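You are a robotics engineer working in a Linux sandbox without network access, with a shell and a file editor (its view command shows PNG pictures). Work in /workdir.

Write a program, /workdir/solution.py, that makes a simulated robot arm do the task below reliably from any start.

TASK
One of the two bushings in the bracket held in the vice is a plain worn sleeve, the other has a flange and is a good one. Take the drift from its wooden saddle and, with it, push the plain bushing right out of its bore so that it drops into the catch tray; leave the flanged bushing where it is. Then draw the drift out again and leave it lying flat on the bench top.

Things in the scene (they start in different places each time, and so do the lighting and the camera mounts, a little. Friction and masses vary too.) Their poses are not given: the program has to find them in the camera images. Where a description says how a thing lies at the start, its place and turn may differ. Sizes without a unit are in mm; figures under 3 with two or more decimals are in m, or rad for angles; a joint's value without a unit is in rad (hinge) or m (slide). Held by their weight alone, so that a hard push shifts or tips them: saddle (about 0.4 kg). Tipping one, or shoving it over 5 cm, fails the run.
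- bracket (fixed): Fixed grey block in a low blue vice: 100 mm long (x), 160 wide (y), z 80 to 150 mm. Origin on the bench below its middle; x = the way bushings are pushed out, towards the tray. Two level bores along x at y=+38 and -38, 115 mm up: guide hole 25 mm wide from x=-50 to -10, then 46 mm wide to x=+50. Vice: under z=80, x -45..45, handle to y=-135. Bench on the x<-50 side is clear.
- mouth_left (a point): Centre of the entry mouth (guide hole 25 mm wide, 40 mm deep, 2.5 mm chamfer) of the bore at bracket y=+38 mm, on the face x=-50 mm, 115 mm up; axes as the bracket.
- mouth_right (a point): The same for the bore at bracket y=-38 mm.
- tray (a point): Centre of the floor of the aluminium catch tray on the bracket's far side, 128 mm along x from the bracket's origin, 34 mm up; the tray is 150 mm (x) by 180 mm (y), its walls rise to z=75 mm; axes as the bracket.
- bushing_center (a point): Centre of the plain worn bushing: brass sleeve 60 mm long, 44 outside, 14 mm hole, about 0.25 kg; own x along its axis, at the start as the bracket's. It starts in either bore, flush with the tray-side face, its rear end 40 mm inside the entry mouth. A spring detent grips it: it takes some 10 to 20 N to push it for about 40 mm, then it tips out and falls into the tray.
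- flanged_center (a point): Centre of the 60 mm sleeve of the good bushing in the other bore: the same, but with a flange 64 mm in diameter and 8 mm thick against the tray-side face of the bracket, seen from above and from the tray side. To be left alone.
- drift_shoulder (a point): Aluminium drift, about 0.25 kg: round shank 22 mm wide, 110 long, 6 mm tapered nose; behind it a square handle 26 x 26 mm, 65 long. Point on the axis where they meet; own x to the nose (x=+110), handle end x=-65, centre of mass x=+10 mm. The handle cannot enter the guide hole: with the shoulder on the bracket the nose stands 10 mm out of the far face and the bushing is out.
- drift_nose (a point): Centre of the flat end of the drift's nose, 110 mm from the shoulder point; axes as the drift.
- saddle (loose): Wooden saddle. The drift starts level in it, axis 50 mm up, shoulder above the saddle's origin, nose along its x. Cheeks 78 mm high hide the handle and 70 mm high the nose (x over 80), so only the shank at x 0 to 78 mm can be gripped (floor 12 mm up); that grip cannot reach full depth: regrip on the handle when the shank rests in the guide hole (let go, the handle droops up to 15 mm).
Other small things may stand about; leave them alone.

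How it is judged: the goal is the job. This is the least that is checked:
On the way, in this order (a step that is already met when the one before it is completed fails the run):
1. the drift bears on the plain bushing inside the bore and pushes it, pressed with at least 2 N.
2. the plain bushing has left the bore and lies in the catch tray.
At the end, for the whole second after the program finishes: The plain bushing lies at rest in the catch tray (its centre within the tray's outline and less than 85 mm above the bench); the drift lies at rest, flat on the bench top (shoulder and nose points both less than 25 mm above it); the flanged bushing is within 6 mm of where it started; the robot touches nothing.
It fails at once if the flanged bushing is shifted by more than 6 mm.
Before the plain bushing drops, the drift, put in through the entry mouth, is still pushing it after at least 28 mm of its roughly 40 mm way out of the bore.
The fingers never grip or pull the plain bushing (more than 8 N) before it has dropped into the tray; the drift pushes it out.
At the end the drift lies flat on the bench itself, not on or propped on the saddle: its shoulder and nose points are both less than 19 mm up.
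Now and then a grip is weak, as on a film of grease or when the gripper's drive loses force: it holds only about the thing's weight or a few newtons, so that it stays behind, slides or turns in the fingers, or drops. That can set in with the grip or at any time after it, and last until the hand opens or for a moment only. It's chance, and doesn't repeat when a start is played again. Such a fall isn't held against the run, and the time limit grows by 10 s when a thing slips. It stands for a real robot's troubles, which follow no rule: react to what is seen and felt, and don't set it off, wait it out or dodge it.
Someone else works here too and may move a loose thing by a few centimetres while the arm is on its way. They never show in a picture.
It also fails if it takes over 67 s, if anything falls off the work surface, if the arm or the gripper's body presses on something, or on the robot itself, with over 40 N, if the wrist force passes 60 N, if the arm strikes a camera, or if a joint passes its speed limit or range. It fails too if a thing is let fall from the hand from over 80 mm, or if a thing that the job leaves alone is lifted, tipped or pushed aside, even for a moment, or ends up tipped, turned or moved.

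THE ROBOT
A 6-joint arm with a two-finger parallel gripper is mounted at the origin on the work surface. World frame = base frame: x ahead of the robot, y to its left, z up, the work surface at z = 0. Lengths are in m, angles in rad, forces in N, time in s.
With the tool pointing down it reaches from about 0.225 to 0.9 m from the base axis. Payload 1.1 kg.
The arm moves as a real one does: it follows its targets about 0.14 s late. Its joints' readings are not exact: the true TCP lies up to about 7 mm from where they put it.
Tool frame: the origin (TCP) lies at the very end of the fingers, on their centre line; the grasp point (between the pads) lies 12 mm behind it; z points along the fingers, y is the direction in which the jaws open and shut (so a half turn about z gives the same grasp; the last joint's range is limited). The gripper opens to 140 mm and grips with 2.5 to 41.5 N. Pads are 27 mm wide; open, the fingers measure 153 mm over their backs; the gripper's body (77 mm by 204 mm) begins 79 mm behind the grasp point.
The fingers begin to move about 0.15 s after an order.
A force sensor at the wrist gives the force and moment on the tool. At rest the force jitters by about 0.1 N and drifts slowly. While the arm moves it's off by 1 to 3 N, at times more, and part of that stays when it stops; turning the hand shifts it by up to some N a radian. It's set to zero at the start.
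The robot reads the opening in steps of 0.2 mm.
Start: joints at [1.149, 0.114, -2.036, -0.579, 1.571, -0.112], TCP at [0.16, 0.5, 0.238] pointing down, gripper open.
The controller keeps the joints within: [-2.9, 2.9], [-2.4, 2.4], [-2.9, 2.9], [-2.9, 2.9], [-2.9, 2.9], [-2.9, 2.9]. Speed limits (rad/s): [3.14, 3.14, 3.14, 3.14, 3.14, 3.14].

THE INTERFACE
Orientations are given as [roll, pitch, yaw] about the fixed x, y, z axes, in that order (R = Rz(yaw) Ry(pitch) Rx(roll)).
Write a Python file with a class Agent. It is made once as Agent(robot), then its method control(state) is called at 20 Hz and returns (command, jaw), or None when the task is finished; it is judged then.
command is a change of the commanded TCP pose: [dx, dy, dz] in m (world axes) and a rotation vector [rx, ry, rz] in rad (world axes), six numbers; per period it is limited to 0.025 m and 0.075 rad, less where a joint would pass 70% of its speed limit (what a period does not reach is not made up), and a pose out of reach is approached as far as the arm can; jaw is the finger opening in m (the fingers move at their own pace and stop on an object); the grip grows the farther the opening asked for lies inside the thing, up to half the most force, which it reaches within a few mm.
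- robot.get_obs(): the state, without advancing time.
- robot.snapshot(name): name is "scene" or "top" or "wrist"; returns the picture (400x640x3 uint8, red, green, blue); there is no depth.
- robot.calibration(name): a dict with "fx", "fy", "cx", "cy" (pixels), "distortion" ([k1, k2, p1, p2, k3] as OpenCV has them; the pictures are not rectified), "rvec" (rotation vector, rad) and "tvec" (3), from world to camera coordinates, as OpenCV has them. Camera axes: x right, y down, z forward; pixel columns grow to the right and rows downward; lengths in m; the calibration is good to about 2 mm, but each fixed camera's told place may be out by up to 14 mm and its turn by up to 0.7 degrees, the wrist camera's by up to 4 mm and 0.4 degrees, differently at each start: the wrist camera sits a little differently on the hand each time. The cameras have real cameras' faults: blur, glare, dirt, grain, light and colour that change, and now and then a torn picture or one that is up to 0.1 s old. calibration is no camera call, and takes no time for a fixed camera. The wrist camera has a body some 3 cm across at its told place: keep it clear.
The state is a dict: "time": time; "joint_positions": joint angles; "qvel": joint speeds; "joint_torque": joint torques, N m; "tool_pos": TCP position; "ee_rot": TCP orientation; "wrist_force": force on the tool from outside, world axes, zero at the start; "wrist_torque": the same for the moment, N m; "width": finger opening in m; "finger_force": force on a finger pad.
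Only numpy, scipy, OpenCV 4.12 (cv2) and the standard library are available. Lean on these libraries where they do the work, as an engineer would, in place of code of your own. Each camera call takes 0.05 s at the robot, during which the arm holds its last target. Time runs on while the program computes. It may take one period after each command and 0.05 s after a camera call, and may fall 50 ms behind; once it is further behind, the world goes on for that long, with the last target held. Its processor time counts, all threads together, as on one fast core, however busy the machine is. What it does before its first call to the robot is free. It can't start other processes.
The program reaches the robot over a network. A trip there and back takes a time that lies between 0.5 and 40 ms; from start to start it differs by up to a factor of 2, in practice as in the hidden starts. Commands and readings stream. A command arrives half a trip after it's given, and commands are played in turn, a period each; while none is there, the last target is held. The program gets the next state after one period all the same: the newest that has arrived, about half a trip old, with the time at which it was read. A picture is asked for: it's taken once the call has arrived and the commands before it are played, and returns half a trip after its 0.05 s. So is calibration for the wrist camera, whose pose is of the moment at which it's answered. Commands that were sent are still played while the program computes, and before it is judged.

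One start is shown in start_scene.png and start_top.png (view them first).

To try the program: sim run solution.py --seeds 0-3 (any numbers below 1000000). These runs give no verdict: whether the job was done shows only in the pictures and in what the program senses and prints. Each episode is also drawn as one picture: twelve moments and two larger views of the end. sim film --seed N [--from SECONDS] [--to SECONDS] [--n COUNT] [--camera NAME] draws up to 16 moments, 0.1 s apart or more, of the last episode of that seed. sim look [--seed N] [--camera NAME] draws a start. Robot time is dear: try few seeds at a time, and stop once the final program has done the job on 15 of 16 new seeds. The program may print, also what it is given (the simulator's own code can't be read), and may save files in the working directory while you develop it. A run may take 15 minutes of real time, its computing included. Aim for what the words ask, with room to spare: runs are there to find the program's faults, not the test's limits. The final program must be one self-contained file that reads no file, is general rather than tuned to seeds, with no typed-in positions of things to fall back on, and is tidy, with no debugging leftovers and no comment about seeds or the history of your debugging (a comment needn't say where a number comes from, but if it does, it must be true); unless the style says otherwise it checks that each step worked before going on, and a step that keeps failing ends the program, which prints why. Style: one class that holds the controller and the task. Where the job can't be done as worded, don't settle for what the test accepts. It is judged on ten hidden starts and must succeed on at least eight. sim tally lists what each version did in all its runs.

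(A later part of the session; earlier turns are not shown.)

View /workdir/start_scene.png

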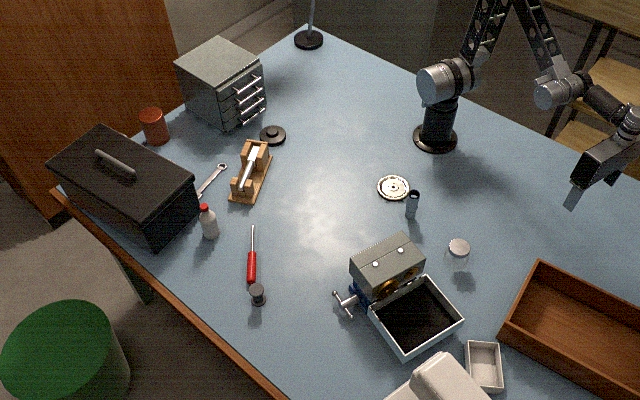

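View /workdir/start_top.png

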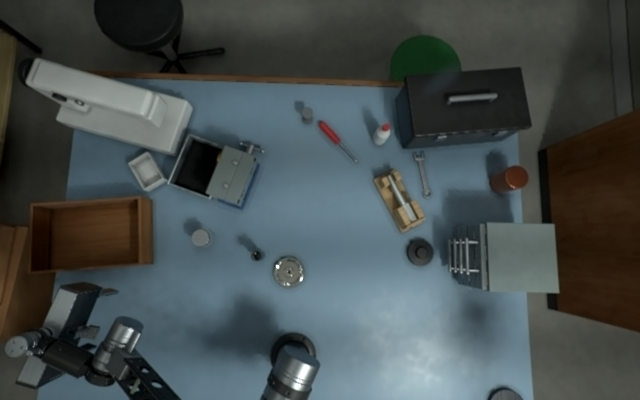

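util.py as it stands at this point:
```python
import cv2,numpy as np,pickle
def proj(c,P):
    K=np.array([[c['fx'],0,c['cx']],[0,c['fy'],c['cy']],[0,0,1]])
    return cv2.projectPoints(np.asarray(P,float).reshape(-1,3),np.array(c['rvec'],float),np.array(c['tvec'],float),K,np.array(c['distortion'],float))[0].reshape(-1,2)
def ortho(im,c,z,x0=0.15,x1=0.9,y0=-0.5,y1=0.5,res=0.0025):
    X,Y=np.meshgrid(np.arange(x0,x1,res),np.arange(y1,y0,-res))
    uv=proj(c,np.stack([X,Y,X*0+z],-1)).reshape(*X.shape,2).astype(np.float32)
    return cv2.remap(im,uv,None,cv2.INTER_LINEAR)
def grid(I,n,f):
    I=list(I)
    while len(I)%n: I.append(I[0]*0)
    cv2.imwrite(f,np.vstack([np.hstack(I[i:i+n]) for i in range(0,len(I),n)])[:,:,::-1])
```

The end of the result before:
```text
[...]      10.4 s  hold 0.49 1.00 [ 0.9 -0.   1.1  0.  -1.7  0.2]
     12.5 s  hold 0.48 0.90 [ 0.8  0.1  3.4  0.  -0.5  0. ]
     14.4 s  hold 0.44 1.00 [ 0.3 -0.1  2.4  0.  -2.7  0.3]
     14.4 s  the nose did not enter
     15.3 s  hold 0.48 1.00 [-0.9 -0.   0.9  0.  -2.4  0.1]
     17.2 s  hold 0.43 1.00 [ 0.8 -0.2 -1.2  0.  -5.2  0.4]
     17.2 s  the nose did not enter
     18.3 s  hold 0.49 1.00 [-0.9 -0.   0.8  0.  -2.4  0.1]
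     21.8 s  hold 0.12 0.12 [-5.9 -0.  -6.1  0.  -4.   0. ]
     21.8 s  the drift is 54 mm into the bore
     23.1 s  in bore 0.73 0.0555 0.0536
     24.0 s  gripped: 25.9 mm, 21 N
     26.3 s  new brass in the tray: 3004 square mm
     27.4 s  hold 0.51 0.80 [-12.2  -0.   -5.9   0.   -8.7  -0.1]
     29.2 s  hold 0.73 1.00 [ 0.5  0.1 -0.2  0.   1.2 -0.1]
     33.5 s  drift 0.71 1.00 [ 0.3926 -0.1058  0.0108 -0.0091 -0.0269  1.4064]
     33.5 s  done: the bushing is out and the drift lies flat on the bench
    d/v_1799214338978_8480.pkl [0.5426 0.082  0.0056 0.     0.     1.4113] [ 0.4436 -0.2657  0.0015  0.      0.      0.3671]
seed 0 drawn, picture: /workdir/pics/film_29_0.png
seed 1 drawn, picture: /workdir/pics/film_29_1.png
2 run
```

```bash
cd /workdir; cat > an.py <<'E'
from util import *
import solution,sys
from solution import *
np.set_printoptions(precision=1,suppress=True,linewidth=180)
U=np.array([1000]*3+[57.3]*3)
def load(k):
    D=pickle.load(open(f'd/r{k}.pkl','rb')); A=Agent(None)
    for a in ('mount','lens','bracket','saddle','mouth','top_error'): setattr(A,a,D[a])
    return A,D
def view(A,p):
    K=p['K']; v=A.make_view(p['im'],dict(fx=K[0,0],fy=K[1,1],cx=K[0,2],cy=K[1,2],distortion=p['dist']),p['camera']); v.clear=p['clear'].copy(); A.state=p['st']; return v
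def draw(A,v,edges,pose,im=None,col=(255,0,0)):
    im=v.image.copy() if im is None else im; e,_=A.outline(v,A.pieces(v,edges,pose,6),pose)
    for p in e.mean(1): cv2.circle(im,tuple((np.clip(p,-999,999)*16).astype(int)),12,col,-1,cv2.LINE_AA,4)
    return im
def trace(k,t0,t1,n=1):
    A,D=load(k)
    for st,T,jaw,held,z in D['log'][::n]:
        if t0<=st['time']<=t1:
            A.state=st; Mi=np.linalg.inv(A.mouth); h=A.pose_of(Mi@A.hand())*U; t=A.pose_of(Mi@T)*U; A.held=held
            print('%.2f'%st['time'],'d %.1f'%(A.depth()*1e3 if held is not None else 0),h[[0,1,2,4]],t[:3],'F',(st['wrist_force']-z)@A.mouth[:3,:3],'M',st['wrist_torque']@A.mouth[:3,:3]*100,'%.1f %.1f'%(st['width']*1e3,st['finger_force']))
def pics(k,f,t0=0,t1=99,n=4):
    A,D=load(k); I=[]
    for p in D['pics']:
        if not t0<=p['st']['time']<=t1: continue
        v=view(A,p); im=p['im'].copy()
        if p['n']=='wrist' and p['held'] is not None:
            v.camera=A.mount; im=draw(A,v,A.drift_edges,p['held'])[:,160:520].copy()
        else: im=cv2.resize(im,(360,225),interpolation=cv2.INTER_AREA); im=np.vstack([im,np.zeros((175,360,3),np.uint8)])
        cv2.putText(im,'%.1f'%p['st']['time'],(3,15),0,.5,(255,255,0)); I.append(im)
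    grid(I,n,f)
E
python3 -c "
from an import *
trace(0,13,14.9); print(); trace(1,12.8,14.5,2);print(); trace(1,18.5,29.2,2)
pics(0,'a.png',8,19); pics(1,'b.png',5)"
```

View /workdir/a.png

View /workdir/b.png

```text
13.02 d -25.7 [-110.1    0.1  -16.2   -0.2] [-98.  -0. -17.] F [-1.2 -0.8 -3.2] M [-1.6 -0.2 -0.2] 21.4 20.7
13.07 d -23.7 [-108.1    0.1  -16.2   -0.2] [-96.4  -0.  -17. ] F [-0.4 -0.3 -3.1] M [-0.1  0.1 -0.4] 21.4 20.7
13.12 d -20.5 [-104.9    0.1  -16.2   -0.2] [-96.4  -0.  -17. ] F [-0.7  0.6 -2.8] M [-1.8 -4.5 -0.3] 21.4 20.7
13.17 d -16.8 [-101.2   -0.1  -16.1   -0.3] [-96.4  -0.  -17. ] F [-0.2  0.  -2.5] M [-3.6 -8.8 -0.4] 21.4 20.7
13.22 d -13.9 [-98.3  -0.1 -16.1  -0.3] [-96.4  -0.  -17. ] F [-0.1 -0.1 -2.6] M [ -2.5 -12.7   0.3] 21.4 20.7
13.27 d -12.2 [-96.6  -0.  -16.2  -0.3] [-96.4  -0.  -17. ] F [ 0.1  0.4 -3.3] M [-1.4 -9.8  0.2] 21.4 20.7
13.32 d -11.5 [-95.9   0.2 -16.4  -0.2] [-96.4  -0.  -17. ] F [-0.4 -0.5 -3.2] M [-1.  -7.7 -1.2] 21.4 20.7
13.37 d -11.4 [-95.7   0.3 -16.4  -0.2] [-95.4   0.  -17. ] F [0. 0. 0.] M [-0.3 -5.2 -0.1] 21.4 20.7
13.42 d -11.3 [-95.7   0.4 -16.4  -0.2] [-94.4   0.  -17. ] F [-0.1 -0.1  0.1] M [-1.5 -5.2 -0.6] 21.4 20.7
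13.47 d -11.3 [-95.7   0.4 -16.4  -0.2] [-93.4   0.  -17. ] F [-0.3  0.  -0.1] M [-1.5 -2.1 -1.1] 21.4 20.7
13.52 d -11.0 [-95.4   0.3 -16.3  -0.2] [-92.4   0.  -17. ] F [-0.   0.3  0.2] M [-2.4 -3.2  0.2] 21.4 20.7
13.57 d -10.2 [-94.6   0.2 -16.2  -0.2] [-91.4   0.  -17. ] F [-0.2  0.3 -0.1] M [-0.8 -5.7 -0.5] 21.4 20.7
13.62 d -9.3 [-93.7   0.1 -16.1  -0.2] [-90.4   0.  -17. ] F [ 0.   0.1 -0.3] M [-3.5 -5.2 -1.4] 21.4 20.7
13.67 d -8.3 [-92.7   0.1 -16.1  -0.3] [-89.4   0.  -17. ] F [ 0.  -0.4 -0. ] M [-2.  -6.2  0.2] 21.4 20.7
13.72 d -7.3 [-91.7   0.1 -16.2  -0.2] [-88.4   0.  -17. ] F [-0.   0.2 -0.1] M [-3.9 -6.1 -1. ] 21.4 20.7
13.77 d -6.3 [-90.7   0.1 -16.2  -0.2] [-87.4   0.  -17. ] F [-0.2 -0.1  0.7] M [-2.3 -4.9  1.1] 21.4 20.7
13.82 d -5.3 [-89.7   0.2 -16.2  -0.2] [-86.4   0.  -17. ] F [-0.4 -0.3 -0. ] M [-2.1 -7.  -0.9] 21.4 20.7
13.87 d -4.3 [-88.7   0.2 -16.2  -0.2] [-85.4   0.  -17. ] F [-0.3  0.   0.3] M [-1.7 -5.3  0.2] 21.4 20.7
13.92 d -3.3 [-87.7   0.2 -16.3  -0.2] [-84.4   0.  -17. ] F [-0.5  0.  -0. ] M [-3.3 -6.4  0.5] 21.4 20.7
13.97 d -2.3 [-86.7   0.2 -16.3  -0.2] [-83.4   0.  -17. ] F [-0.5  0.2  0.6] M [-2.  -4.8 -0. ] 21.4 20.7
14.02 d -1.3 [-85.7   0.2 -16.3  -0.2] [-82.4   0.  -17. ] F [-0.2  0.1  0.4] M [-1.6 -6.1 -1.7] 21.4 20.7
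14.07 d -0.6 [-85.    0.1 -16.4  -0.2] [-81.4   0.  -17. ] F [-2.9  0.1  0.6] M [ 1.2 50.2  3.5] 21.4 20.8
14.12 d -0.5 [-85.    0.2 -16.9  -0. ] [-80.4   0.  -17. ] F [-5.8 -0.6  1. ] M [-3.6 94.2  0.9] 21.4 20.7
14.17 d -0.4 [-84.9   0.3 -17.3   0.1] [-79.4   0.  -17. ] F [-8.4  0.1  1.7] M [ -2.3 143.6   3.3] 21.4 20.7
14.22 d -0.3 [-84.8   0.3 -17.7   0.2] [-78.4   0.  -17. ] F [-10.9  -0.4   1.6] M [ -1.1 182.2   3.2] 21.4 20.8
14.27 d -0.2 [-84.7   0.4 -18.2   0.3] [-84.6   0.  -17. ] F [-13.1  -0.4   1.3] M [ -5.4 212.6   4.8] 21.4 20.8
14.32 d -0.0 [-84.6   0.5 -18.7   0.4] [-84.6   0.  -17. ] F [-14.3  -0.1   1.2] M [ -5.4 248.9   3.5] 21.4 20.8
14.37 d 0.0 [-84.6   0.5 -19.    0.5] [-84.6   0.  -17. ] F [-13.1  -0.5   0.6] M [-10.4 225.9   0.1] 21.4 20.7
14.42 d -0.1 [-84.6   0.6 -18.8   0.4] [-84.6   0.  -17. ] F [-8.9 -0.7  0.8] M [-10.4 151.8  -1.1] 21.4 20.7
14.47 d -0.2 [-84.7   0.5 -18.3   0.2] [-84.6   0.  -17. ] F [-6.8 -0.9  0.8] M [-10.9 115.1  -0.7] 21.4 20.7
14.52 d -0.3 [-84.8   0.4 -18.    0.2] [-84.6   0.  -17. ] F [-5.5 -0.6  0.2] M [-12.9  97.1  -1.5] 21.4 20.7
14.57 d -0.3 [-84.8   0.5 -17.8   0.1] [-86.9   0.  -17. ] F [-5.3 -1.1  0.1] M [-15.5  93.3  -5.2] 21.4 20.7
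14.81 d -0.3 [-84.8   0.5 -17.7   0.1] [-89.3   0.  -17. ] F [-4.8 -1.3 -0.4] M [-19.4  89.1  -7.3] 21.4 20.8
14.86 d -0.3 [-84.8   0.5 -17.7   0.1] [-91.7   0.  -17. ] F [-4.3 -0.9 -0.7] M [-19.1  73.   -4.8] 21.4 20.7

12.81 d -16.9 [-101.3   -0.2  -16.2   -0.3] [-96.4   0.  -17. ] F [ 0.6 -0.3 -2.4] M [-0.6 -6.8 -0.8] 21.4 20.7
12.91 d -12.1 [-96.5  -0.2 -16.3  -0.3] [-96.4   0.  -17. ] F [ 0.7 -0.8 -2.4] M [-0.3 -7.9 -1.1] 21.4 20.7
13.01 d -11.1 [-95.5  -0.1 -16.3  -0.3] [-95.4   0.  -17. ] F [0. 0. 0.] M [-0.8 -3.7 -0.7] 21.4 20.7
13.11 d -11.1 [-95.4  -0.2 -16.3  -0.3] [-93.4  -0.  -17. ] F [ 0.1 -0.   0.1] M [-0.9 -1.7 -0. ] 21.4 20.7
13.21 d -10.2 [-94.6  -0.2 -16.2  -0.3] [-91.4  -0.  -17. ] F [ 0.1 -0.2  0.5] M [-1.  -3.   1.1] 21.4 20.7
13.31 d -8.4 [-92.7  -0.2 -16.2  -0.3] [-89.4  -0.  -17. ] F [ 0.6 -0.5 -0.1] M [-0.1 -3.  -0.6] 21.4 20.7
13.41 d -6.3 [-90.7  -0.2 -16.2  -0.3] [-87.4  -0.  -17. ] F [-0.2 -0.1 -0.5] M [-0.8 -2.9 -1.3] 21.4 20.7
13.51 d -4.3 [-88.6  -0.2 -16.3  -0.3] [-85.4  -0.  -17. ] F [0.3 0.1 0.1] M [-1.  -6.3 -0.2] 21.4 20.7
13.61 d -2.3 [-86.6  -0.2 -16.3  -0.3] [-83.4  -0.  -17. ] F [-0.2 -0.4 -0.2] M [-2.  -4.5 -0.8] 21.4 20.7
13.71 d -1.1 [-85.6  -0.2 -16.2  -0.1] [-81.4  -0.  -17. ] F [-3.9  0.1 -0.3] M [ 0.4 70.8  2.5] 21.4 20.7
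13.81 d -0.9 [-85.4  -0.2 -16.3   0.1] [-79.4  -0.  -17. ] F [-8.8  0.2 -0.5] M [  7.9 158.9   7.9] 21.4 20.8
13.91 d -0.8 [-85.3  -0.1 -16.3   0.3] [-85.2  -0.  -17. ] F [-12.6   0.6  -0.1] M [ 15.1 230.8  12.3] 21.6 20.8
14.01 d -0.7 [-85.3  -0.1 -16.4   0.4] [-85.2  -0.  -17. ] F [-13.5   1.   -0.1] M [ 18.7 250.5  14.2] 21.6 20.8
14.11 d -0.9 [-85.4  -0.2 -16.4   0.1] [-85.2  -0.  -17. ] F [-6.3  1.   0.3] M [ 20.  111.   11.3] 21.6 20.8
14.21 d -1.0 [-85.5  -0.3 -16.4  -0. ] [-87.5  -0.  -17. ] F [-5.2  0.8  0.2] M [13.8 93.9 10.5] 21.6 20.8
14.49 d -1.1 [-85.5  -0.3 -16.4  -0. ] [-91.9  -0.  -17. ] F [-4.2  0.5  0.2] M [ 9.7 81.7  7.6] 21.4 20.8

18.56 d -17.7 [-102.    -0.   -20.3   -0.2] [-96.4   0.  -21. ] F [-0.4  0.5  0.2] M [-0.7 -4.3 -0.5] 21.4 20.7
18.66 d -12.7 [-97.1   0.1 -20.3  -0.2] [-96.4   0.  -21. ] F [ 0.2 -0.  -0. ] M [-1.2 -8.7  0.1] 21.4 20.7
18.76 d -11.5 [-95.9   0.2 -20.4  -0.2] [-95.4   0.  -21. ] F [0. 0. 0.] M [-0.9 -4.1 -1.3] 21.4 20.7
18.86 d -11.3 [-95.7   0.2 -20.5  -0.2] [-93.4  -0.  -21. ] F [-0.2  0.1  0. ] M [-2.5 -2.1  0.1] 21.4 20.7
18.96 d -10.3 [-94.7   0.2 -20.5  -0.2] [-91.4  -0.  -21. ] F [-0.1 -0.1 -0.3] M [-0.6 -2.1  0.5] 21.4 20.7
19.06 d -8.4 [-92.8  -0.  -20.4  -0.2] [-89.4  -0.  -21. ] F [-0.   0.4 -0.4] M [-1.8 -3.2 -0.1] 21.4 20.7
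19.16 d -6.4 [-90.8  -0.2 -20.3  -0.2] [-87.4  -0.  -21. ] F [-0.5  0.5 -0.3] M [-0.4 -4.1 -0.2] 21.4 20.7
19.26 d -4.3 [-88.7  -0.2 -20.2  -0.2] [-85.4  -0.  -21. ] F [-0.4 -0.2 -0.3] M [ 0.2 -4.9  0.9] 21.4 20.7
19.36 d -2.3 [-86.7  -0.3 -20.2  -0.2] [-83.4  -0.  -21. ] F [ 0.1  0.1 -0.4] M [-2.2 -2.1 -1.3] 21.4 20.7
19.46 d -0.3 [-84.7  -0.4 -20.1  -0.2] [-81.4  -0.  -21. ] F [-0.1 -0.3 -0.1] M [-0.6 -3.5 -0.7] 21.4 20.7
19.56 d 1.7 [-82.7  -0.3 -20.2  -0.2] [-79.4  -0.  -21. ] F [-0.1 -0.  -0.4] M [-1.5 -3.2 -0.5] 21.4 20.7
19.66 d 3.7 [-80.7  -0.3 -20.2  -0.2] [-77.4  -0.  -21. ] F [-0.3  0.9  0.2] M [-0.7 -5.3 -1. ] 21.4 20.7
19.76 d 5.7 [-78.7  -0.2 -20.2  -0.2] [-75.4  -0.  -21. ] F [-0.2 -0.4 -0.2] M [-3.5  1.1 -1.5] 21.4 20.7
19.86 d 7.7 [-76.7  -0.2 -20.3  -0.2] [-73.4  -0.  -21. ] F [-0.1 -0.1 -0.5] M [-4.5 -0.4 -2.3] 21.4 20.7
19.96 d 9.7 [-74.7  -0.2 -20.3  -0.2] [-70.4  -0.  -21. ] F [ 0.2  0.1 -0.2] M [-5.2 -1.1 -1.6] 21.4 20.7
20.06 d 11.8 [-72.6  -0.2 -20.3  -0.2] [-66.4  -0.  -21. ] F [ 0.   0.8 -0.1] M [-2.4  1.4 -1.5] 21.4 20.7
20.16 d 14.8 [-69.5  -0.2 -20.2  -0.2] [-62.4  -0.  -21. ] F [0.4 0.4 0.1] M [-3.2  1.6 -2.4] 21.4 20.7
20.26 d 18.7 [-65.7  -0.2 -20.2  -0.2] [-58.4  -0.  -21. ] F [ 0.6 -0.3 -0.3] M [-3.3  0.6 -1. ] 21.4 20.7
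20.36 d 22.8 [-61.6  -0.2 -20.2  -0.2] [-54.4  -0.  -21. ] F [ 0.2  0.3 -0.3] M [-4.1  0.2 -1.3] 21.4 20.7
20.46 d 26.8 [-57.6  -0.2 -20.2  -0.2] [-50.4  -0.  -21. ] F [ 0.2 -0.6 -1.1] M [-4.2 -1.7 -1.8] 21.4 20.7
20.56 d 30.8 [-53.6  -0.2 -20.2  -0.2] [-47.5  -0.  -21. ] F [-0.3  0.1 -0.4] M [-3.6 -1.8 -0.8] 21.4 20.7
20.66 d 34.5 [-49.9  -0.2 -20.2  -0.2] [-44.6  -0.  -21. ] F [-0.4  0.3 -0.4] M [-3.4 -2.5 -1.3] 21.4 20.7
20.76 d 37.7 [-46.7  -0.2 -20.2  -0.2] [-41.6  -0.  -21. ] F [-0.1  0.2 -0.4] M [-4.5 -2.5 -1.6] 21.4 20.7
20.86 d 39.4 [-45.1  -0.3 -20.2  -0. ] [-38.7  -0.  -21. ] F [-6.2  0.4  0.2] M [  3.9 104.6   2.2] 21.4 20.7
20.96 d 41.5 [-42.9  -0.4 -20.2  -0. ] [-35.8  -0.  -21. ] F [-5.5  0.6 -0. ] M [  4.4 101.5   5.1] 21.4 20.7
21.06 d 44.3 [-40.2  -0.4 -20.2  -0. ] [-32.8  -0.  -21. ] F [-5.6  0.7  0.5] M [  6.7 100.3   3.7] 21.4 20.7
21.16 d 47.2 [-37.3  -0.3 -20.3  -0. ] [-29.9  -0.  -21. ] F [-5.3  0.4  0. ] M [  7.7 101.7   5.2] 21.4 20.7
21.26 d 50.1 [-34.3  -0.3 -20.3  -0. ] [-29.4  -0.  -21. ] F [-5.2  0.8  0.2] M [  7.5 100.2   4.5] 21.4 20.7
21.36 d 52.9 [-31.6  -0.3 -20.3  -0. ] [-31.4  -0.  -21. ] F [-4.9  0.5  0.2] M [ 7.  95.5  4.3] 21.4 20.7
21.46 d 53.6 [-30.9  -0.3 -20.3  -0.1] [-31.4  -0.  -21. ] F [-4.6  0.7  0.6] M [ 6.  85.3  3.1] 21.4 20.7
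21.56 d 53.6 [-30.8  -0.3 -20.3  -0.1] [-31.4  -0.  -21. ] F [-5.1  0.2  0.4] M [ 0.3 94.   1.9] 21.4 20.7
21.85 d 0.0 [-30.8  -0.4 -20.3  -0.1] [-31.4  -0.  -21. ] F [-4.9  0.   0.3] M [-2.8 92.8 -0.2] 21.4 20.7
21.95 d 0.0 [-30.8  -0.4 -20.3  -0.1] [-31.4  -0.  -21. ] F [-4.9 -0.1  0.2] M [-2.7 91.5  1.5] 21.4 20.7
22.05 d 0.0 [-29.6  -0.5 -20.1  -0.4] [-31.4  -0.  -21. ] F [ 0.1 -0.1  2.5] M [ 0.3 -1.6  0.1] 31.9 0.0
22.15 d 0.0 [-29.6  -0.5 -20.1  -0.4] [-33.   -0.  -20.9] F [0.3 0.2 2.4] M [ 0.8  0.7 -0.3] 49.5 0.0
22.25 d 0.0 [-29.6  -0.5 -20.1  -0.4] [-43.3  -0.  -20.5] F [ 0.6 -0.2  2.5] M [-1.1 -1.2  1.3] 53.5 0.0
22.35 d 0.0 [-32.2  -0.8 -19.9  -0.7] [-58.1  -0.  -20. ] F [0.4 0.4 2.9] M [-1.3 -4.2  0.6] 56.4 0.0
22.45 d 0.0 [-42.3  -0.7 -19.7  -1.5] [-71.5   0.  -19.5] F [ 0.6 -0.6  2.5] M [-0.5 -2.2  0.6] 67.9 0.0
22.55 d 0.0 [-56.7  -0.7 -19.1  -2.7] [-77.2   0.  -19.2] F [-0.  -0.1  1.8] M [-0.4  4.2  0.9] 69.7 0.0
22.65 d 0.0 [-69.5  -1.1 -18.3  -3.7] [-77.2   0.  -19.2] F [-1.8  0.4  3.4] M [-1.9  9.8 -0.5] 69.9 0.0
22.75 d 0.0 [-75.7  -0.9 -18.2  -4.1] [-77.2   0.  -19.2] F [-0.6 -0.3  2.3] M [-0.9 10.2  0.2] 70.1 0.0
22.85 d 0.0 [-76.5  -0.6 -18.3  -4.3] [-77.2   0.  -19.2] F [ 0.1 -0.2  2.2] M [-0.6  7.6 -0.6] 70.1 0.0
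23.14 d 0.0 [-76.3  -0.3 -18.5  -4.3] [-75.3   0.  -19.1] F [0.4 0.1 2.5] M [-0.5  6.2 -0.5] 70.1 0.0
23.24 d 0.0 [-76.3  -0.2 -18.5  -4.3] [-75.3   0.  -19.1] F [-0.   0.1  2.5] M [0.3 6.  0.3] 70.1 0.0
23.34 d 0.0 [-75.6  -0.2 -18.5  -4.3] [-75.3   0.  -19.1] F [0.1 0.6 2.4] M [-0.6  3.8 -0.9] 70.1 0.0
23.44 d 55.6 [-75.1  -0.1 -18.4  -4.3] [-75.3   0.  -19.1] F [-0.  -0.  -0.3] M [-1.2  5.9 -0.1] 70.1 0.0
23.54 d 55.8 [-74.9  -0.1 -18.4  -4.3] [-75.3   0.  -19.1] F [0.2 0.  0.1] M [-0.9  5.9 -1.7] 70.1 0.0
23.64 d 56.0 [-74.8  -0.1 -18.4  -4.3] [-75.3   0.  -19.1] F [0.  0.1 0. ] M [ 0.9  6.3 -0.5] 59.6 0.0
23.74 d 56.1 [-74.7  -0.1 -18.4  -4.3] [-75.3   0.  -19.1] F [-0.  -0.1 -0.1] M [-0.4  6.4 -0.9] 39.4 0.0
23.84 d 56.0 [-74.7  -0.2 -18.3  -4.3] [-75.3   0.  -19.1] F [-0.7 -0.8  0.9] M [-13.6  14.9  -8.3] 25.9 20.7
23.94 d 56.0 [-74.7  -0.2 -18.3  -4.3] [-75.3   0.  -19.1] F [-0.4 -1.2  0.4] M [-14.5  18.9  -8.3] 25.9 20.7
24.04 d 56.0 [-74.7  -0.2 -18.3  -4.3] [-75.5   0.  -17.1] F [-0.4 -0.8  0.5] M [-13.3  17.9  -7.7] 25.9 20.7
24.14 d 56.0 [-74.8  -0.1 -18.1  -4.1] [-75.7   0.  -13.4] F [ 0.7 -1.4 -0. ] M [-34.3  -4.6 -13.2] 25.9 20.7
24.24 d 56.1 [-75.1   0.3 -16.4  -3. ] [-75.9   0.  -11.3] F [-0.4 -1.7 -0.8] M [-30.3  -3.4 -12.6] 25.9 20.7
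24.34 d 56.7 [-74.9   0.7 -13.6  -1.4] [-75.9   0.  -11.3] F [-1.3 -1.5 -2. ] M [-14.7   8.3  -6.3] 25.9 20.7
24.44 d 57.3 [-74.5   0.6 -11.6  -0.6] [-75.9   0.  -11.3] F [-0.1 -0.9 -2.6] M [-12.8  12.4  -6.2] 25.9 20.7
24.54 d 57.2 [-74.6   0.6 -11.3  -0.3] [-75.9   0.  -11.3] F [ 0.  -0.5 -2.8] M [-5.9  5.  -2.4] 25.9 20.7
24.64 d 57.0 [-74.9   0.5 -11.2  -0.3] [-74.1   0.  -11.3] F [0. 0. 0.] M [-2.1  7.8 -0.5] 25.9 20.7
24.74 d 57.0 [-74.9   0.3 -11.1  -0.2] [-70.7   0.  -11.3] F [-0.1 -0.4  0.2] M [ 0.5 10.1  0.9] 25.9 20.7
24.84 d 57.5 [-74.4   0.1 -10.8  -0. ] [-67.2   0.  -11.3] F [-5.3  0.9  1.3] M [ 12.8 105.7  10.4] 25.9 20.7
24.94 d 59.7 [-72.3   0.  -10.6   0. ] [-63.7   0.  -11.3] F [-5.6  0.8  0.1] M [ 16.2 118.9  12.4] 25.9 20.7
25.04 d 63.0 [-69.    0.1 -10.5   0. ] [-60.2   0.  -11.3] F [-5.6  0.8  0.4] M [ 13.1 123.1  12.1] 25.9 20.7
25.14 d 66.4 [-65.5   0.1 -10.3   0. ] [-56.7   0.  -11.3] F [-5.3 -0.1  0.1] M [ 10.6 127.7   9. ] 25.9 20.7
25.24 d 69.9 [-62.    0.2 -10.3   0. ] [-53.3   0.  -11.3] F [-5.8  0.6 -0.1] M [  9.7 127.6   6.8] 25.9 20.7
25.34 d 73.4 [-58.5   0.2 -10.3   0. ] [-49.8   0.  -11.3] F [-5.4  0.7 -0.5] M [ 11.  126.9   8.8] 25.9 20.7
25.44 d 76.9 [-55.    0.2 -10.4   0. ] [-46.3   0.  -11.3] F [-5.8  0.9 -0.2] M [ 12.1 126.9   9.5] 25.9 20.7
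25.54 d 80.4 [-51.5   0.3 -10.4   0. ] [-42.8   0.  -11.3] F [-5.7  0.7 -1.2] M [ 12.7 123.9   9.1] 25.9 20.7
25.64 d 84.3 [-47.6   0.2 -10.4  -0.1] [-39.3   0.  -11.3] F [-3.2 -0.   0.1] M [ 1.4 50.1  1.3] 25.9 20.7
25.74 d 89.7 [-42.2  -0.3  -9.9  -0.3] [-35.9   0.  -11.3] F [-1.9 -0.1  0.1] M [-2.2 32.9  0.4] 25.9 20.7
25.84 d 93.6 [-38.3  -0.5  -9.9  -0.3] [-32.4   0.  -11.3] F [ 0.2 -0.4  0.7] M [-0.4  5.9  0.5] 25.9 20.7
25.94 d 97.2 [-34.7  -0.2 -10.3  -0.3] [-28.9   0.  -11.3] F [ 0.  -0.   0.7] M [ 1.2  1.4 -0.7] 25.9 20.7
26.04 d 100.6 [-31.2  -0.2 -10.5  -0.3] [-28.9   0.  -11.3] F [-0.2 -0.2  0.6] M [-1.2  7.8  0.7] 25.9 20.7
26.14 d 103.2 [-28.7  -0.2 -10.5  -0.3] [-28.9   0.  -11.3] F [-0.4 -0.1  0.1] M [0.7 4.1 0.7] 25.9 20.7
26.24 d 103.8 [-28.1  -0.2 -10.6  -0.3] [-28.9   0.  -11.3] F [ 0.  -0.2  0.2] M [-0.6  6.1 -0.7] 25.9 20.7
26.53 d 103.8 [-28.1  -0.2 -10.6  -0.3] [-34.5   0.  -11.3] F [-0.3  0.3  0.3] M [-1.1  6.7  0.3] 25.9 20.7
26.63 d 103.1 [-28.8  -0.3 -10.6  -0.3] [-40.1   0.  -11.3] F [0.4 0.2 0.5] M [-0.7  1.8  1.1] 25.9 20.7
26.73 d 98.9 [-33.   -0.7 -10.7  -0.3] [-45.7   0.  -11.3] F [-0.2  0.7  1.1] M [-1.8  4.8 -1.1] 25.9 20.7
26.83 d 93.1 [-38.8  -0.3 -11.2  -0.3] [-51.3   0.  -11.3] F [0.1 1.  0.6] M [-0.7  6.  -0.5] 25.9 20.7
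26.93 d 87.1 [-44.7  -0.2 -11.   -0.3] [-56.9   0.  -11.3] F [0.5 0.5 1.4] M [0.2 7.  0.9] 25.9 20.7
27.03 d 81.3 [-50.6  -0.2 -10.8  -0.2] [-56.9   0.  -11.3] F [0.8 0.5 1.1] M [-0.3  6.5 -0.1] 25.9 20.7
27.13 d 76.9 [-55.   -0.2 -10.7  -0.2] [-56.9   0.  -11.3] F [-0.7 -0.1  0.7] M [-0.9  9.5 -0.3] 25.9 20.7
27.23 d 75.7 [-56.2  -0.2 -10.6  -0.2] [-60.4   0.  -11.3] F [-0.2 -0.1  0.6] M [-2.2  8.5 -1. ] 25.9 20.7
27.52 d 75.5 [-56.4  -0.2 -10.6  -0.2] [-67.3   0.  -11.3] F [0.3 0.1 0.6] M [ 0.5  1.7 -0.5] 25.9 20.7
27.62 d 71.8 [-60.   -0.2 -10.6  -0.2] [-74.3   0.  -11.3] F [ 0.4 -0.4  0.7] M [ 0.1  3.1 -0.5] 25.9 20.7
27.73 d 65.3 [-66.6  -0.2 -10.6  -0.2] [-81.3   0.  -11.3] F [ 0.4 -0.1  0. ] M [-0.5  5.2 -0.6] 25.9 20.7
27.82 d 58.2 [-73.7  -0.2 -10.6  -0.2] [-88.2   0.  -11.3] F [-0.   0.9  1.3] M [-1.3  8.1 -0.5] 25.9 20.7
27.93 d 51.1 [-80.8  -0.2 -10.6  -0.2] [-95.2   0.  -11.3] F [-0.3  0.6  1. ] M [-0.6  8.2 -0.8] 25.9 20.7
28.02 d 44.1 [-87.7  -0.2 -10.6  -0.2] [-102.1    0.   -11.3] F [0.7 0.1 0.4] M [-0.5  6.1 -0.5] 25.9 20.7
28.12 d 37.2 [-94.6  -0.2 -10.6  -0.2] [-109.1    0.   -11.3] F [ 0.4 -0.3  1.1] M [-0.6  6.5 -0.7] 25.9 20.7
28.23 d 30.3 [-101.6   -0.2  -10.6   -0.3] [-116.1    0.   -11.3] F [ 0.6 -0.4  1.2] M [-1.9  6.8  0. ] 25.9 20.7
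28.32 d 23.4 [-108.5   -0.2  -10.6   -0.3] [-123.     0.   -11.3] F [-0.6 -0.5  0.6] M [-1.8  6.7 -0.5] 25.9 20.7
28.43 d 16.5 [-115.4   -0.2  -10.6   -0.3] [-130.     0.   -11.3] F [-0.8  0.1  0.6] M [-0.6  6.4 -0.8] 25.9 20.7
28.52 d 9.5 [-122.4   -0.2  -10.6   -0.3] [-136.9    0.   -11.3] F [-0.3 -0.6  1.3] M [-0.1  5.5 -0.2] 25.9 20.7
28.62 d 2.6 [-129.3   -0.1  -10.6   -0.3] [-143.9   -0.   -11.3] F [-0.6  0.3 -0. ] M [-1.8  6.6 -0.5] 25.9 20.7
28.73 d -4.3 [-136.2    0.1  -10.6   -0.3] [-143.9   -0.   -11.3] F [-0.2  0.8  0.9] M [-2.6  7.3 -0.5] 25.9 20.7
28.82 d -9.7 [-141.6    0.3  -10.6   -0.2] [-143.9   -0.   -11.3] F [-0.2  0.1  0.3] M [-0.5 13.7  0. ] 25.9 20.7
28.93 d -11.2 [-143.     0.   -10.4   -0.2] [-143.9   -0.   -11.3] F [-0.1  0.2  0.7] M [-0.9  8.9  0.7] 25.9 20.7
```

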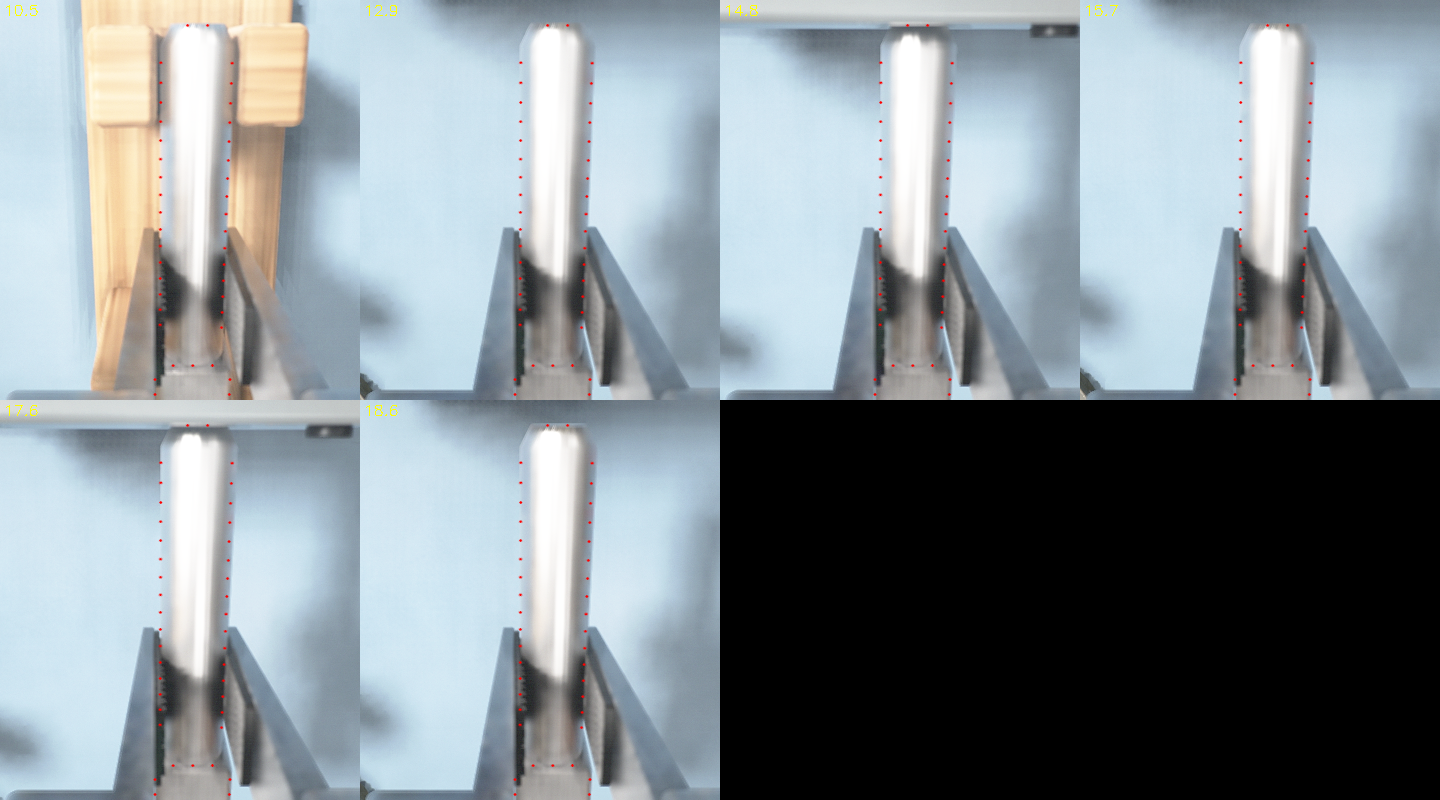

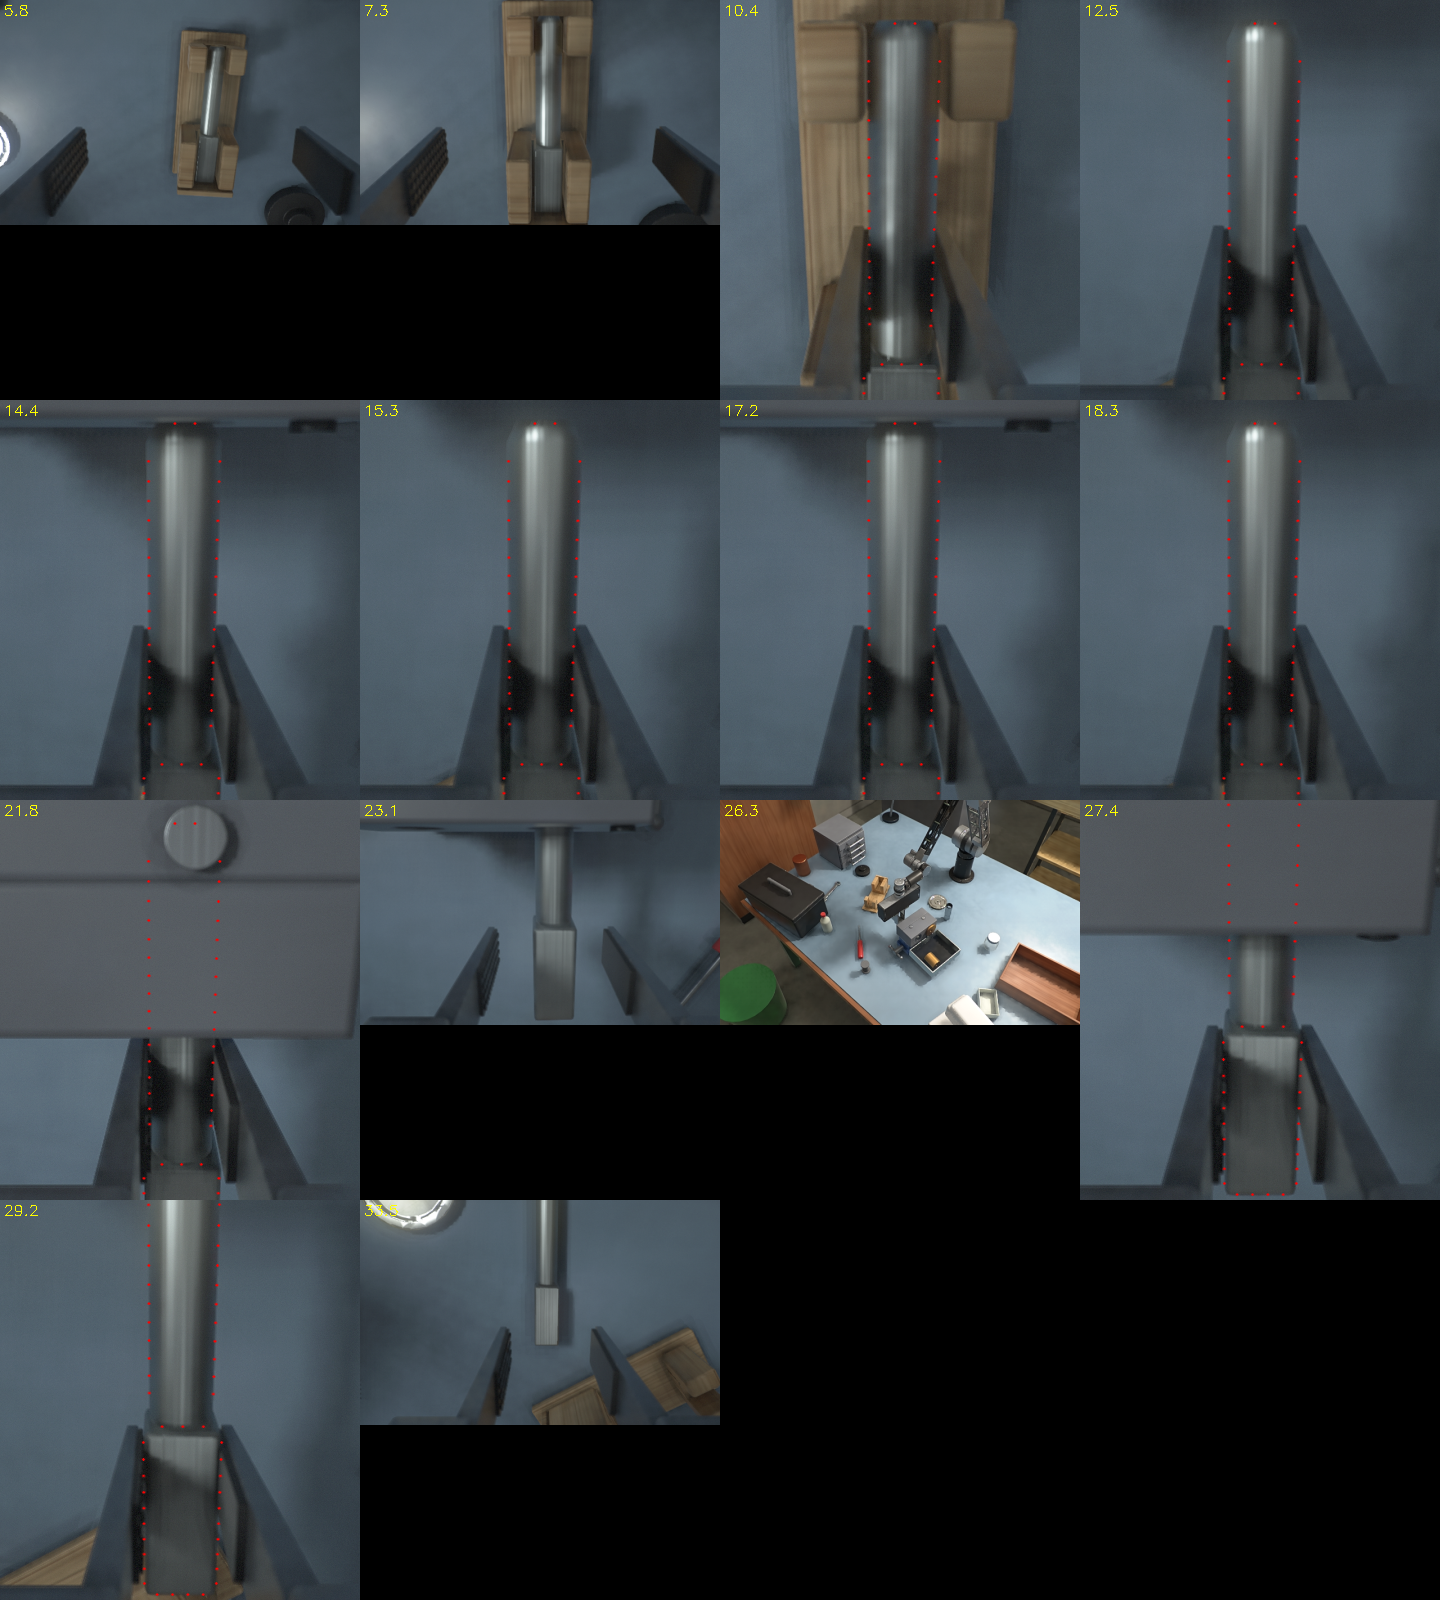

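```bash
cd /workdir; cat > t4.py <<'E'
from an import *
trace(1,30.6,32.4,2)
I=[]
for k in (0,1):
    A,D=load(k)
    for p in D['pics']:
        if p['held'] is None or p['n']!='wrist' or p['st']['time']>(19 if k==0 else 30): continue
        v=view(A,p); v.camera=A.mount; h=p['held']
        x,y=np.meshgrid(np.arange(-70,120,.25),np.arange(20,-20,-.25))
        J=A.sample(v.image,A.project(v,A.apply(A.frame(*h),np.stack([x,y,0*x],-1)*MM)),cv2.INTER_CUBIC)
        J=(255*np.clip(J/np.percentile(J,99),0,1)**.8).astype(np.uint8); J[[36,124],::8]=(255,0,0); J[::8,[280,720]]=(255,0,0)
        cv2.putText(J,'%d %.1f'%(k,p['st']['time']),(3,15),0,.5,(255,255,0)); I.append(J)
        pc=np.array([[(a,s*11,0.5),(a+14,s*11,.5)] for s in (1,-1) for a in np.arange(46,100,14)])*MM
        uv,n,w,seen=A.find_edges(v,pc,h,5); print(k,'%.1f'%p['st']['time'],(uv[4:,0]-uv[:4,0]),A.project(v,A.apply(A.frame(*h),pc.mean(1)))[:,0]@np.r_[-np.eye(4),np.eye(4)],(uv[4:,0]+uv[:4,0])/2)
grid(I,2,'a.png')
E
python3 t4.py
```

View /workdir/a.png

```text
30.65 d -44.5 [-176.4  155.9  -64.5   -0.1] [-176.9  158.   -98.3] F [0.8 0.5 1.6] M [-1.9  6.1  0.3] 25.9 20.7
30.75 d -44.3 [-176.2  156.9  -84.1   -0.2] [-176.9  158.  -100.1] F [-0.8  1.6 -1. ] M [-1.2  5.5  0. ] 25.9 20.7
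30.85 d -44.0 [-175.9  158.   -96.5   -0.2] [-176.9  158.  -100.1] F [-0.8  1.  -0.7] M [-0.7  6.4  1. ] 25.9 20.7
30.95 d -44.1 [-176.   157.9  -99.5   -0.2] [-176.9  158.  -100.1] F [-0.3 -0.1 -0.3] M [-0.1  8.4  1.4] 25.9 20.7
31.05 d -44.3 [-176.2  157.   -98.9   -0.1] [-176.9  158.  -100.1] F [0.  0.1 0.4] M [-3.8  7.6  0.9] 25.9 20.7
31.15 d -44.3 [-176.2  157.1  -98.8   -0.1] [-176.9  158.  -100.6] F [ 0.3  0.4 -0.1] M [-0.   7.3  0.6] 25.9 20.7
31.25 d -44.3 [-176.2  157.2  -98.8   -0.1] [-176.9  158.  -102. ] F [ 0.3  0.2 -0. ] M [ 0.3  6.  -0.3] 25.9 20.7
31.35 d -44.5 [-176.4  157.   -98.9   -0.1] [-176.9  158.  -104.1] F [0.1 0.3 0.6] M [-2.1  6.6 -0.5] 25.9 20.7
31.45 d -44.5 [-176.4  157.2 -100.5   -0.1] [-176.9  158.  -106.7] F [-0.2  0.8  0.6] M [-0.7  5.3 -0.8] 25.9 20.7
31.55 d -44.4 [-176.3  157.5 -103.    -0.1] [-176.9  158.  -109.6] F [0.2 0.3 0.2] M [-1.5  7.5 -0.8] 25.9 20.7
31.65 d -44.4 [-176.3  157.7 -105.9   -0.1] [-176.9  158.  -112.6] F [-0.   0.4  0.1] M [-2.5  6.5 -0.7] 25.9 20.7
31.75 d -44.3 [-176.2  157.8 -108.9   -0.1] [-176.9  158.  -115.4] F [-0.2  0.4  0.2] M [-0.1  6.5  0.2] 25.9 20.7
31.85 d -44.3 [-176.2  157.8 -111.9   -0.1] [-176.9  158.  -118. ] F [0.1 0.6 0.4] M [-1.2  4.5  0.4] 25.9 20.7
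31.95 d 0.0 [-176.9  155.7 -112.7    0. ] [-176.5  157.1 -112.7] F [ 3.3  6.7 30.1] M [143.3 -43.3  -4.1] 25.9 20.8
32.05 d 0.0 [-177.   155.4 -112.7    0. ] [-176.5  157.1 -112.7] F [-0.6 -0.7  6.6] M [-20.9  18.7   2. ] 25.9 20.7
32.15 d 0.0 [-176.3  156.5 -112.5   -0.1] [-176.5  157.1 -112.7] F [0.1 0.4 2.2] M [-0.4 -0.4  0.4] 28.3 0.0
32.25 d 0.0 [-176.2  156.6 -112.2   -0.1] [-176.5  157.1 -112.7] F [-0.1  0.7  2.5] M [-1.   0.6  0. ] 45.9 0.0
32.35 d 0.0 [-176.1  156.7 -112.1   -0.2] [-176.5  157.1 -106. ] F [0.1 0.4 2.6] M [-0.8  0.9 -0.6] 53.1 0.0
0 10.5 [67.9 70.7 71.9 76.1] [65.9 67.4 69.  70.7] [353.5 355.  355.7 354.4]
0 12.9 [67.4 68.9 70.4 71.1] [65.9 67.4 69.  70.7] [354.3 355.2 356.1 357.6]
0 14.8 [67.9 69.8 73.1 70.5] [65.9 67.4 69.  70.7] [354.6 355.5 355.8 355.1]
0 15.7 [67.7 69.5 70.7 75.5] [65.9 67.4 69.  70.7] [354.5 355.4 356.7 356.3]
0 17.6 [68.2 70.2 71.1 71.1] [65.9 67.4 69.  70.7] [354.8 355.8 357.6 355.3]
0 18.6 [68.  69.9 71.6 76.4] [65.9 67.4 69.  70.7] [354.7 355.7 356.9 356.7]
1 10.4 [68.5 69.3 70.6 72.9] [65.9 67.5 69.1 70.7] [342.3 342.3 342.8 343.3]
1 12.5 [67.6 69.5 71.2 71.8] [65.9 67.5 69.1 70.7] [342.2 342.4 343.1 344.3]
1 14.4 [68.1 69.6 70.  74.7] [65.9 67.5 69.1 70.7] [341.9 342.3 343.5 343.1]
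1 15.3 [67.6 69.5 71.2 72.3] [65.9 67.5 69.1 70.7] [342.2 342.4 343.1 344. ]
1 17.2 [67.9 69.7 70.5 69. ] [65.9 67.5 69.1 70.7] [342.1 342.4 343.4 340.3]
1 18.3 [67.6 69.6 71.2 71.8] [65.9 67.5 69.1 70.7] [342.2 342.4 343.1 344.3]
1 21.8 [63.7 71.8 67.5 67.2] [65.9 67.5 69.1 70.7] [341.6 344.4 344.5 343. ]
1 27.4 [72.2 72.6 72.4 74.2] [68.9 70.6 72.4 74.2] [341.5 345.6 349.1 349.9]
1 29.2 [68.7 69.9 72.4 74.2] [68.9 70.6 72.4 74.2] [342.7 343.7 349.1 349.9]
```

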